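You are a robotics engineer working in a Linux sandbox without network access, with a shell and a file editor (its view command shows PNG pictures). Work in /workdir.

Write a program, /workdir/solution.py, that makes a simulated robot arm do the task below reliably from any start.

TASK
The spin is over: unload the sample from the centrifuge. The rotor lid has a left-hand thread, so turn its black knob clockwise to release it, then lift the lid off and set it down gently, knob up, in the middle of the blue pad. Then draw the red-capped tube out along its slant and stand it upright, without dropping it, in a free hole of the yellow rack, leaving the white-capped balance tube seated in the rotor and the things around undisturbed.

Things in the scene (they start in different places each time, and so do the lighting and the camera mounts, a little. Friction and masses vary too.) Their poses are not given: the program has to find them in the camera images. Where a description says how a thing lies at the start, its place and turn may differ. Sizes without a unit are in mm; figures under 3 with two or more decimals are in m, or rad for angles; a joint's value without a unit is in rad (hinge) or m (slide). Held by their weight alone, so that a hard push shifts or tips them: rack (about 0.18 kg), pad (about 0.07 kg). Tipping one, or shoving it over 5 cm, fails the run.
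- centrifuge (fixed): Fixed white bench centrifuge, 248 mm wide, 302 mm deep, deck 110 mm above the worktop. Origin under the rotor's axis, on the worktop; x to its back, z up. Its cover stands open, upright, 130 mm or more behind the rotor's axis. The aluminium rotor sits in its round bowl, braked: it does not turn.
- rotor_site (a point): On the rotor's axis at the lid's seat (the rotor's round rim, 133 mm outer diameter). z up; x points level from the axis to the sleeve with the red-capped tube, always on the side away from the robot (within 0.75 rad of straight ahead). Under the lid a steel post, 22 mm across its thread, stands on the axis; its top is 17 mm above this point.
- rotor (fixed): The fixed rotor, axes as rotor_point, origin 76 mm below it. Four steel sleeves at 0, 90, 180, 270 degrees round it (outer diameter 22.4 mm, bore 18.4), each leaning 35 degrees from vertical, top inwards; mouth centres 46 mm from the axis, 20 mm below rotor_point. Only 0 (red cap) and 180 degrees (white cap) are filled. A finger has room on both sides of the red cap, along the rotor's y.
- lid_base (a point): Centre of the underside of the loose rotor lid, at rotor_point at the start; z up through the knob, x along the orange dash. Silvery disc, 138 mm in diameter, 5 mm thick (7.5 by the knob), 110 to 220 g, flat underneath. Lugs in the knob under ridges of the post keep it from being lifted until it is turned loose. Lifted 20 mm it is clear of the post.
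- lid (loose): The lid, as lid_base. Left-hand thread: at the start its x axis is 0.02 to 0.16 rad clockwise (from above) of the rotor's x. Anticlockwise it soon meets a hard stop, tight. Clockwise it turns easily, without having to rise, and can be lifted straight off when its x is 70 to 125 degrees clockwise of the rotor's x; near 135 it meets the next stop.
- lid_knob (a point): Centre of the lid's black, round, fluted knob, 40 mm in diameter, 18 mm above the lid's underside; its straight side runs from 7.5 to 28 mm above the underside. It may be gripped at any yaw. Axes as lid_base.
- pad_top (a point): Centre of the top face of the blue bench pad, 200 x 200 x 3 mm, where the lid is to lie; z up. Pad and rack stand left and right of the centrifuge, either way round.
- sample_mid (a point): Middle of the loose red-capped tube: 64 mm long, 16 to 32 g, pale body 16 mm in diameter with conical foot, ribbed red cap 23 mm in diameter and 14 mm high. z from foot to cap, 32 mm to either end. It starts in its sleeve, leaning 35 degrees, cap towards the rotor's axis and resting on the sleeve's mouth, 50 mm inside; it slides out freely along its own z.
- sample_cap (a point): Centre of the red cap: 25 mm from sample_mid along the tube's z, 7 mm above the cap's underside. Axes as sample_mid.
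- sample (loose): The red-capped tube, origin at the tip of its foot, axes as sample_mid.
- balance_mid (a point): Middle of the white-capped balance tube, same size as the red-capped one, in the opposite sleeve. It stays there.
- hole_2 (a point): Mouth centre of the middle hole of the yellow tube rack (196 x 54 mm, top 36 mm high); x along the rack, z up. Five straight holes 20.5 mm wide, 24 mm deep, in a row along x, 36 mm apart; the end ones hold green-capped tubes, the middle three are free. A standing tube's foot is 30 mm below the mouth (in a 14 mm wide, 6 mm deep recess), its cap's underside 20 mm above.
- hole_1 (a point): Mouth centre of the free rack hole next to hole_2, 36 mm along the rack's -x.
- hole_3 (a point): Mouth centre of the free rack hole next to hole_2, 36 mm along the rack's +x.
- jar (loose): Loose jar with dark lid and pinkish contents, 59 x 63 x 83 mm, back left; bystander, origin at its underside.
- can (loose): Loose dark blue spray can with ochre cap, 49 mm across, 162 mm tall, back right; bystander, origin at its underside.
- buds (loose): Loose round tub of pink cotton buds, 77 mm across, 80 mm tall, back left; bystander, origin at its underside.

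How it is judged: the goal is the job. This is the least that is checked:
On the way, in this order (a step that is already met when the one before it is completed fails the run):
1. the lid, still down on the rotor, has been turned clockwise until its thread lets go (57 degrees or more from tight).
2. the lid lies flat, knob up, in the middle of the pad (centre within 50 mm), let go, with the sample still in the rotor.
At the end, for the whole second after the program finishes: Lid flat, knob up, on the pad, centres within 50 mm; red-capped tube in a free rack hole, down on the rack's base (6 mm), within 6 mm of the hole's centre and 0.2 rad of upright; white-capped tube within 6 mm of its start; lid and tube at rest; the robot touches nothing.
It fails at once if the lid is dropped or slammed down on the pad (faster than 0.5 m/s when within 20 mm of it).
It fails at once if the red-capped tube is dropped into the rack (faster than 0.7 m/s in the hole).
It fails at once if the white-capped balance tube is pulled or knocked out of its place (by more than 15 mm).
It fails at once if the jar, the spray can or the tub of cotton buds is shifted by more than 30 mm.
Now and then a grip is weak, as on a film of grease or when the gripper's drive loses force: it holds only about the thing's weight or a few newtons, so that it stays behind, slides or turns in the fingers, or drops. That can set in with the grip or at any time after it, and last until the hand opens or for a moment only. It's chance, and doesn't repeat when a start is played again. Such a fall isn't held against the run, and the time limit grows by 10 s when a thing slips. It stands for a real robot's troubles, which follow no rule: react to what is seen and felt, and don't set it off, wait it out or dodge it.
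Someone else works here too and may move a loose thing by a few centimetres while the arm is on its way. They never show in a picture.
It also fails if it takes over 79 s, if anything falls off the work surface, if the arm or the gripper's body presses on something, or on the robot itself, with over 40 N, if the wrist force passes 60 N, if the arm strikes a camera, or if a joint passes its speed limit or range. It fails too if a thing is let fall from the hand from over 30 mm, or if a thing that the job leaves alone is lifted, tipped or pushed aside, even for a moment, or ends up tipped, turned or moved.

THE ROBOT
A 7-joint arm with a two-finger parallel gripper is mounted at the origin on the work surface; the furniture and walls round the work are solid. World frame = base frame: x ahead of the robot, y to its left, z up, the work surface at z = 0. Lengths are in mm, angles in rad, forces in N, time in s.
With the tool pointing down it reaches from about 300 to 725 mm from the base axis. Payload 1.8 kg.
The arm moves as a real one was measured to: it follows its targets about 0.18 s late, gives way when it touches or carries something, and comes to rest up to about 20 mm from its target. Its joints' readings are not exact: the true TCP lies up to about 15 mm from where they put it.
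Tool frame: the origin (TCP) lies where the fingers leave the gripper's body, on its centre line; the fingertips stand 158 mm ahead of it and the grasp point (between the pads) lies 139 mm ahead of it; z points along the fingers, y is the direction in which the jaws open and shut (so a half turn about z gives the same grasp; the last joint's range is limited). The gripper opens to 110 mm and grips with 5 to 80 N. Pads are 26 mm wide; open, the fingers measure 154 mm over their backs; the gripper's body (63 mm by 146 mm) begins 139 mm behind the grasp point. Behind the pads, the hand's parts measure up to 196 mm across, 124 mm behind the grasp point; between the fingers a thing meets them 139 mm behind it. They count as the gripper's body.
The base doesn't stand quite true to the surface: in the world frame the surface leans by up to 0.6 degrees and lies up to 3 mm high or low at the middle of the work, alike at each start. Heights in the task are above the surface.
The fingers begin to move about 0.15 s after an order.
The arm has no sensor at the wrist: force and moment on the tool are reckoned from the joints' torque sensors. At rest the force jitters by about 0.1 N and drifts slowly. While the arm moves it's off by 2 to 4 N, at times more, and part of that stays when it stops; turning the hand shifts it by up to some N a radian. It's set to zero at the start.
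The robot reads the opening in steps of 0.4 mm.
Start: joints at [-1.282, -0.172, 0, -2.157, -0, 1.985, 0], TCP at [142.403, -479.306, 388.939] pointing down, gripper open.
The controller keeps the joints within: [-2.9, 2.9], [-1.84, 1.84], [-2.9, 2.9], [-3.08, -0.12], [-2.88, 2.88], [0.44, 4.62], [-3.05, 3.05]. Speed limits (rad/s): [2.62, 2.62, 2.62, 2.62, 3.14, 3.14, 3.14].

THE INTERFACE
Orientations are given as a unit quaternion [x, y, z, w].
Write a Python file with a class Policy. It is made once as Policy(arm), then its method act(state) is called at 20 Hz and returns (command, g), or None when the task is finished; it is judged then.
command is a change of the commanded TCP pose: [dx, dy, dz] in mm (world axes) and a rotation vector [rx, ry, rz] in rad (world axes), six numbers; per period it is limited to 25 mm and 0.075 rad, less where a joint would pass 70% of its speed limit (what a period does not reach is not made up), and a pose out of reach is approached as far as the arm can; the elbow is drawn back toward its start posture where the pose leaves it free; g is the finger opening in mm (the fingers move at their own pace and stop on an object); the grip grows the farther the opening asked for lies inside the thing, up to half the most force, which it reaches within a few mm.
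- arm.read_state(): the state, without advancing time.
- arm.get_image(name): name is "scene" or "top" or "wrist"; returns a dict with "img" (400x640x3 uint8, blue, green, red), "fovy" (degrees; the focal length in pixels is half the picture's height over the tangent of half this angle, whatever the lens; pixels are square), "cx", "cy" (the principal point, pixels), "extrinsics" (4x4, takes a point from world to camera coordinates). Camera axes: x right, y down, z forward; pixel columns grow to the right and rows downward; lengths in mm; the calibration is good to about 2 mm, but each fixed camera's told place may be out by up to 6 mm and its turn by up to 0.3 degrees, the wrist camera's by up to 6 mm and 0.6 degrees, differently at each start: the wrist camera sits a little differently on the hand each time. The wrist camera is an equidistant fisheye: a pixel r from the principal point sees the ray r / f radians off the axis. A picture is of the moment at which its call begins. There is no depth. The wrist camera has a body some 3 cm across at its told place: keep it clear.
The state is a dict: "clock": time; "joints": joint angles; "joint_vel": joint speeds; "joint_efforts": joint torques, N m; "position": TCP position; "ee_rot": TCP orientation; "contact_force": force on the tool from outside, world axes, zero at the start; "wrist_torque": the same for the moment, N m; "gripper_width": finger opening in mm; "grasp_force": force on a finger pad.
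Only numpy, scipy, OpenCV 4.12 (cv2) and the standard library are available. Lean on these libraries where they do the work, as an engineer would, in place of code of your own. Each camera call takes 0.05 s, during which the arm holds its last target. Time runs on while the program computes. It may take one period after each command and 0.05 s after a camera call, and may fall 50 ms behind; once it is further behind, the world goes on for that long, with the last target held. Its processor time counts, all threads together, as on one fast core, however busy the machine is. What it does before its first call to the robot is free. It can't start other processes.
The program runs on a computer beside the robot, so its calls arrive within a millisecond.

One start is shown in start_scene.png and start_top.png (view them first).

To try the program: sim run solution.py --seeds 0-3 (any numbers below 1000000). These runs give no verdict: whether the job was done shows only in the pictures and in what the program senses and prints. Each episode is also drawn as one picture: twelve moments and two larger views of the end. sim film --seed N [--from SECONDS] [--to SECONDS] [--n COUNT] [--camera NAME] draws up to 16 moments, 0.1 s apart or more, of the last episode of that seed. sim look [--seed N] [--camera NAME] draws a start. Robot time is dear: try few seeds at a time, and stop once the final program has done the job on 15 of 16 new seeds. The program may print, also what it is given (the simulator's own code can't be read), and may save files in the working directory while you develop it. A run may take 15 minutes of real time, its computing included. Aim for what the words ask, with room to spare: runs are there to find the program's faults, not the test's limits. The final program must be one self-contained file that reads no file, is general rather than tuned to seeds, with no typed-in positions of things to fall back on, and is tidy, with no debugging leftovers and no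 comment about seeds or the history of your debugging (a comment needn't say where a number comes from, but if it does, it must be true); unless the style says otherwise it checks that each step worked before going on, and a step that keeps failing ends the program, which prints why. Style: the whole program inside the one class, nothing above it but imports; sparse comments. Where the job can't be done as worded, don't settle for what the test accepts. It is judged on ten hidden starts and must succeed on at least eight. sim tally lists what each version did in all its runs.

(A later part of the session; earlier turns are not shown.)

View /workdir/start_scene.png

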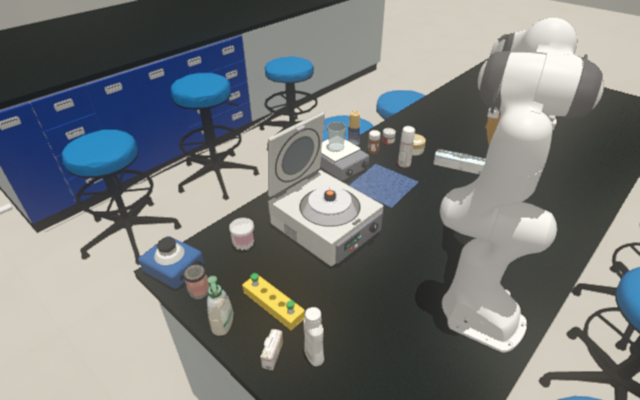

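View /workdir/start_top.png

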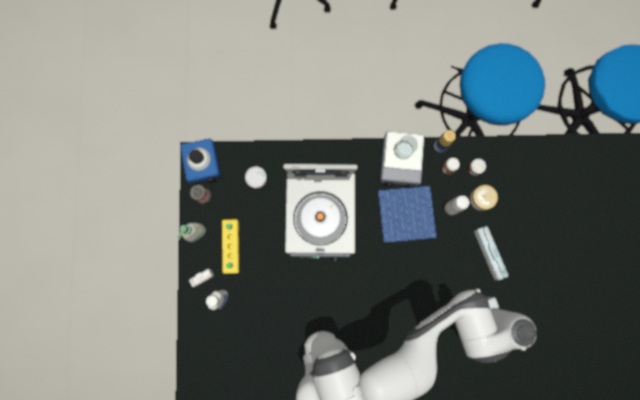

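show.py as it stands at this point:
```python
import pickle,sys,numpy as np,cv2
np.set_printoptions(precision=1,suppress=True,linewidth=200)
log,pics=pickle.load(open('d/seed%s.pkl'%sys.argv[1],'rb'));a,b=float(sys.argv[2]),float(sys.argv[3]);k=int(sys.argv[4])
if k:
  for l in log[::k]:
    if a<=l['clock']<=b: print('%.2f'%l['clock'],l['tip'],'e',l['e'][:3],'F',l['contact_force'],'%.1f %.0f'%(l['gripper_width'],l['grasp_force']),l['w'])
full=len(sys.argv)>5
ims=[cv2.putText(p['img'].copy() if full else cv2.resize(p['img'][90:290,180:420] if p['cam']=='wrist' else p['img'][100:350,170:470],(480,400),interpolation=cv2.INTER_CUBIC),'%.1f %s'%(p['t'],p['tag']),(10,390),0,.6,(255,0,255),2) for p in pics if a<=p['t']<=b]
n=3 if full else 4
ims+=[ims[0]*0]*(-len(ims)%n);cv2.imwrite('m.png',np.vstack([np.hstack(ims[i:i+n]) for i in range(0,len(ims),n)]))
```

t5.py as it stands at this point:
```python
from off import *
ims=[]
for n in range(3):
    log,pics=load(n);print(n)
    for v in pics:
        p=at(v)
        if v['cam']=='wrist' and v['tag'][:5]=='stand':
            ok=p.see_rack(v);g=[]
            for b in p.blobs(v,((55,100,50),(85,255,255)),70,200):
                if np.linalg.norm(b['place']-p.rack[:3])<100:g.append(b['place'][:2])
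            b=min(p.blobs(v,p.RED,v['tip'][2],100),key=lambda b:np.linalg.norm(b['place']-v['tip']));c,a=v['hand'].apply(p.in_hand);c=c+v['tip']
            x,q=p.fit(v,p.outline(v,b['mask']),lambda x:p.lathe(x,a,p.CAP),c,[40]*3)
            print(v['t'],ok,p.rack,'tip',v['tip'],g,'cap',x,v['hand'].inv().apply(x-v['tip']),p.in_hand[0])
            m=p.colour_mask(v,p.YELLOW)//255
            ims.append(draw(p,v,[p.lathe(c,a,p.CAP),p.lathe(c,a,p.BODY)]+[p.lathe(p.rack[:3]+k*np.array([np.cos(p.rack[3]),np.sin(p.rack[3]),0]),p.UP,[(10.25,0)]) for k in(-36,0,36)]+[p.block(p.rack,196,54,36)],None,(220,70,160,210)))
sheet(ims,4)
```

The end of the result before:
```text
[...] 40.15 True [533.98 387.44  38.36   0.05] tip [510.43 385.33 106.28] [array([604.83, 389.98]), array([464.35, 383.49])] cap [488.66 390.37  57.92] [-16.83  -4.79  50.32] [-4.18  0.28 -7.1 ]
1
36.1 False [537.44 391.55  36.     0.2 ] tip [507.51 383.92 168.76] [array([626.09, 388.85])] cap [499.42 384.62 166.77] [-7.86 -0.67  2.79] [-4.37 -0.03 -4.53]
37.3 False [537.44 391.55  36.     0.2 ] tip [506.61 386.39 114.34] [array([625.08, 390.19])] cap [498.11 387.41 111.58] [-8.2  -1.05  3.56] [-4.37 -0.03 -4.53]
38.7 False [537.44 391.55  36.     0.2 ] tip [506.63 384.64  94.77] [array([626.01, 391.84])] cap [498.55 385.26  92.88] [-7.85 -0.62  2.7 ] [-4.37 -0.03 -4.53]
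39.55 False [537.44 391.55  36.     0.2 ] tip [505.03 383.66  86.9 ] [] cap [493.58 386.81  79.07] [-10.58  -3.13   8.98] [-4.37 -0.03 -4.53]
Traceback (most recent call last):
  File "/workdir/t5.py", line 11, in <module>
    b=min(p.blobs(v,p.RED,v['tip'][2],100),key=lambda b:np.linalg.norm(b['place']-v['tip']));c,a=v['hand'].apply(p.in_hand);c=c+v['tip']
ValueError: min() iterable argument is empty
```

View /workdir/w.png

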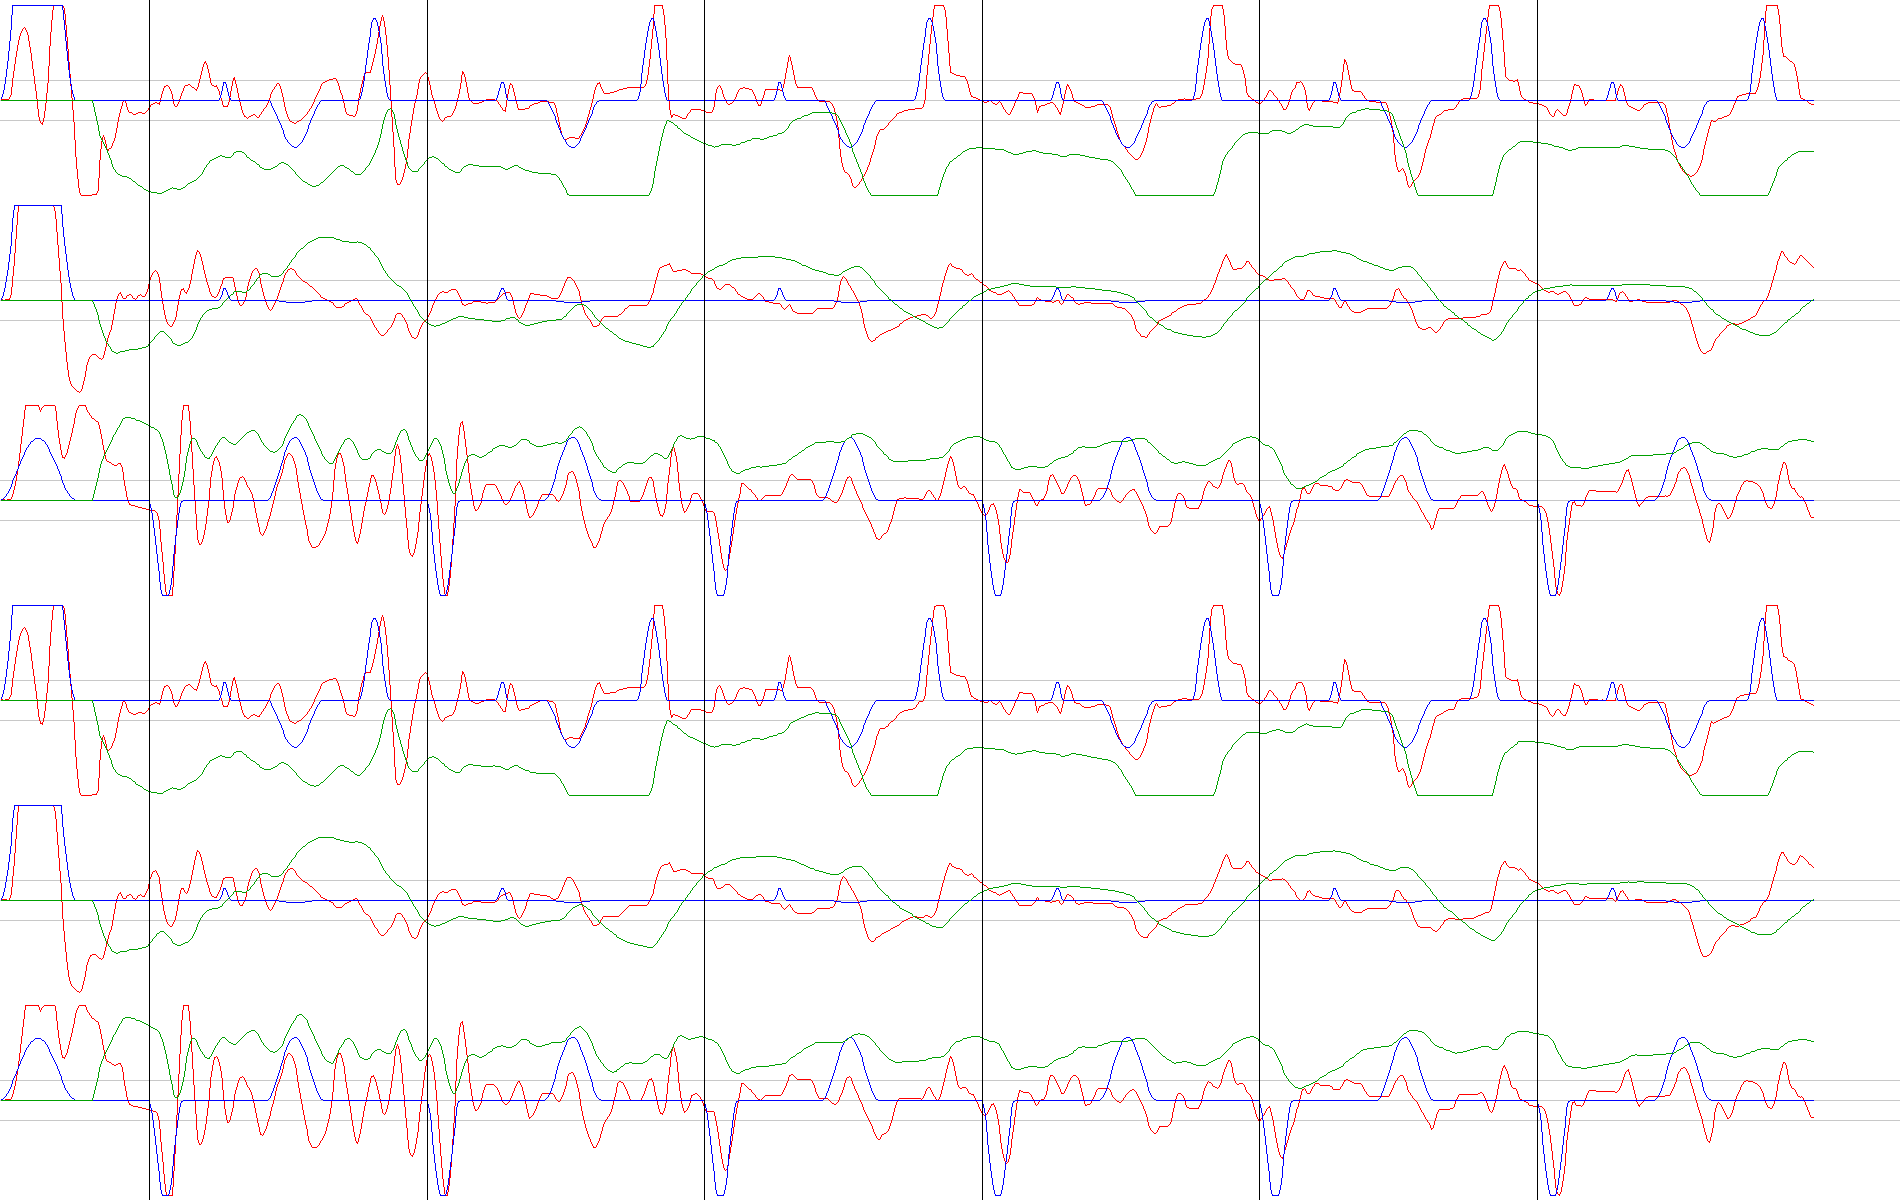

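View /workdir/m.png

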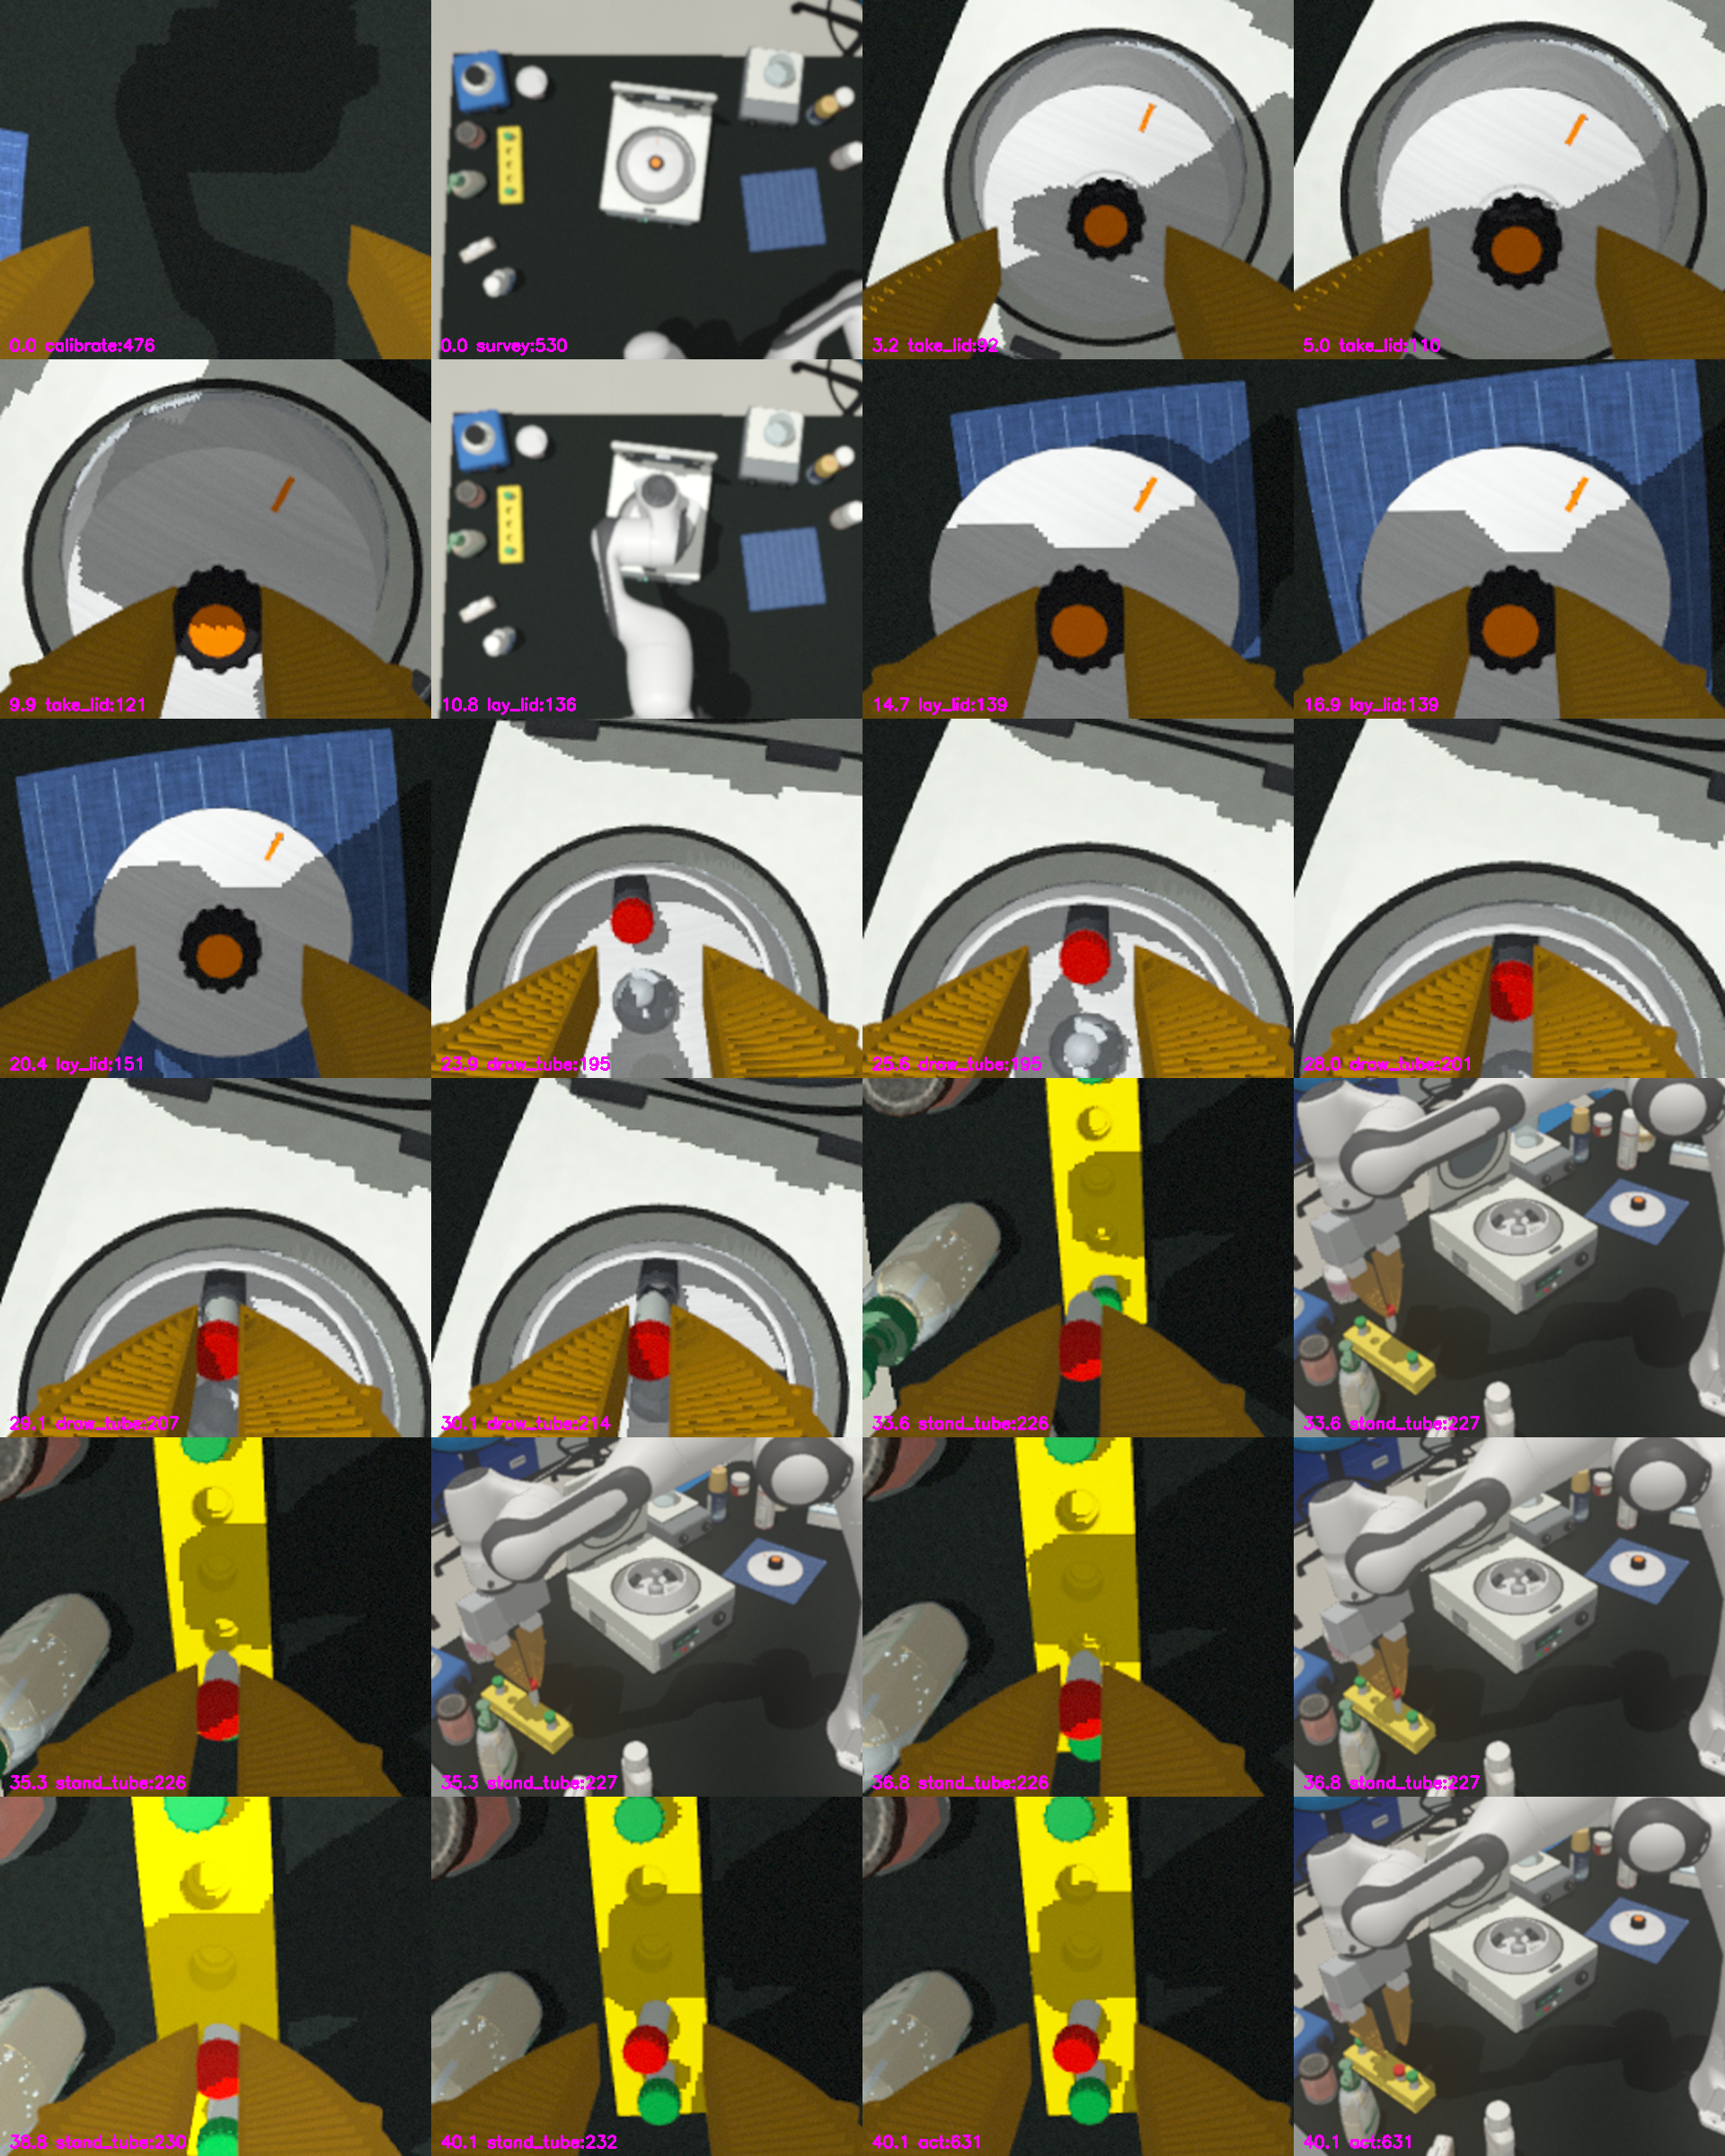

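```bash
cd /workdir; python3 show.py 1 36 45 0 f; cp m.png w.png; sed -i 's/b=min(p.blobs(v,p.RED,v\[.tip.\]\[2\],100),/b=min(p.blobs(v,p.RED,v["tip"][2],100) or [b],/' t5.py; python3 t5.py | tail -6
```

View /workdir/w.png

View /workdir/m.png

```text
2
32.6 True [470.86 330.74  41.16   0.1 ] tip [432.49 335.64 166.01] [array([541.79, 337.33])] cap [425.15 336.21 165.86] [-7.29 -0.57  0.94] [-3.46  0.19 -7.4 ]
34.6 True [469.9  331.58  39.92   0.1 ] tip [436.16 327.75 115.09] [array([540.84, 338.2 ])] cap [428.7  328.29 114.88] [-7.39 -0.55  1.03] [-3.46  0.19 -7.4 ]
36.05 True [469.57 332.06  39.96   0.1 ] tip [436.16 328.73  95.91] [array([540.43, 338.75])] cap [428.02 329.26  94.3 ] [-7.91 -0.54  2.47] [-3.46  0.19 -7.4 ]
38.0 True [468.77 332.83  39.3    0.11] tip [436.89 327.27  53.85] [array([539.72, 339.55]), array([401.5 , 328.58])] cap [428.39 328.21  51.67] [-8.21 -0.94  3.08] [-3.46  0.19 -7.4 ]
39.4 True [469.8  331.87  38.07   0.1 ] tip [444.38 329.03 106.1 ] [array([540.65, 338.37]), array([400.94, 324.13])] cap [425.74 332.9   58.25] [-13.76  -3.49  49.5 ] [-3.46  0.19 -7.4 ]
```

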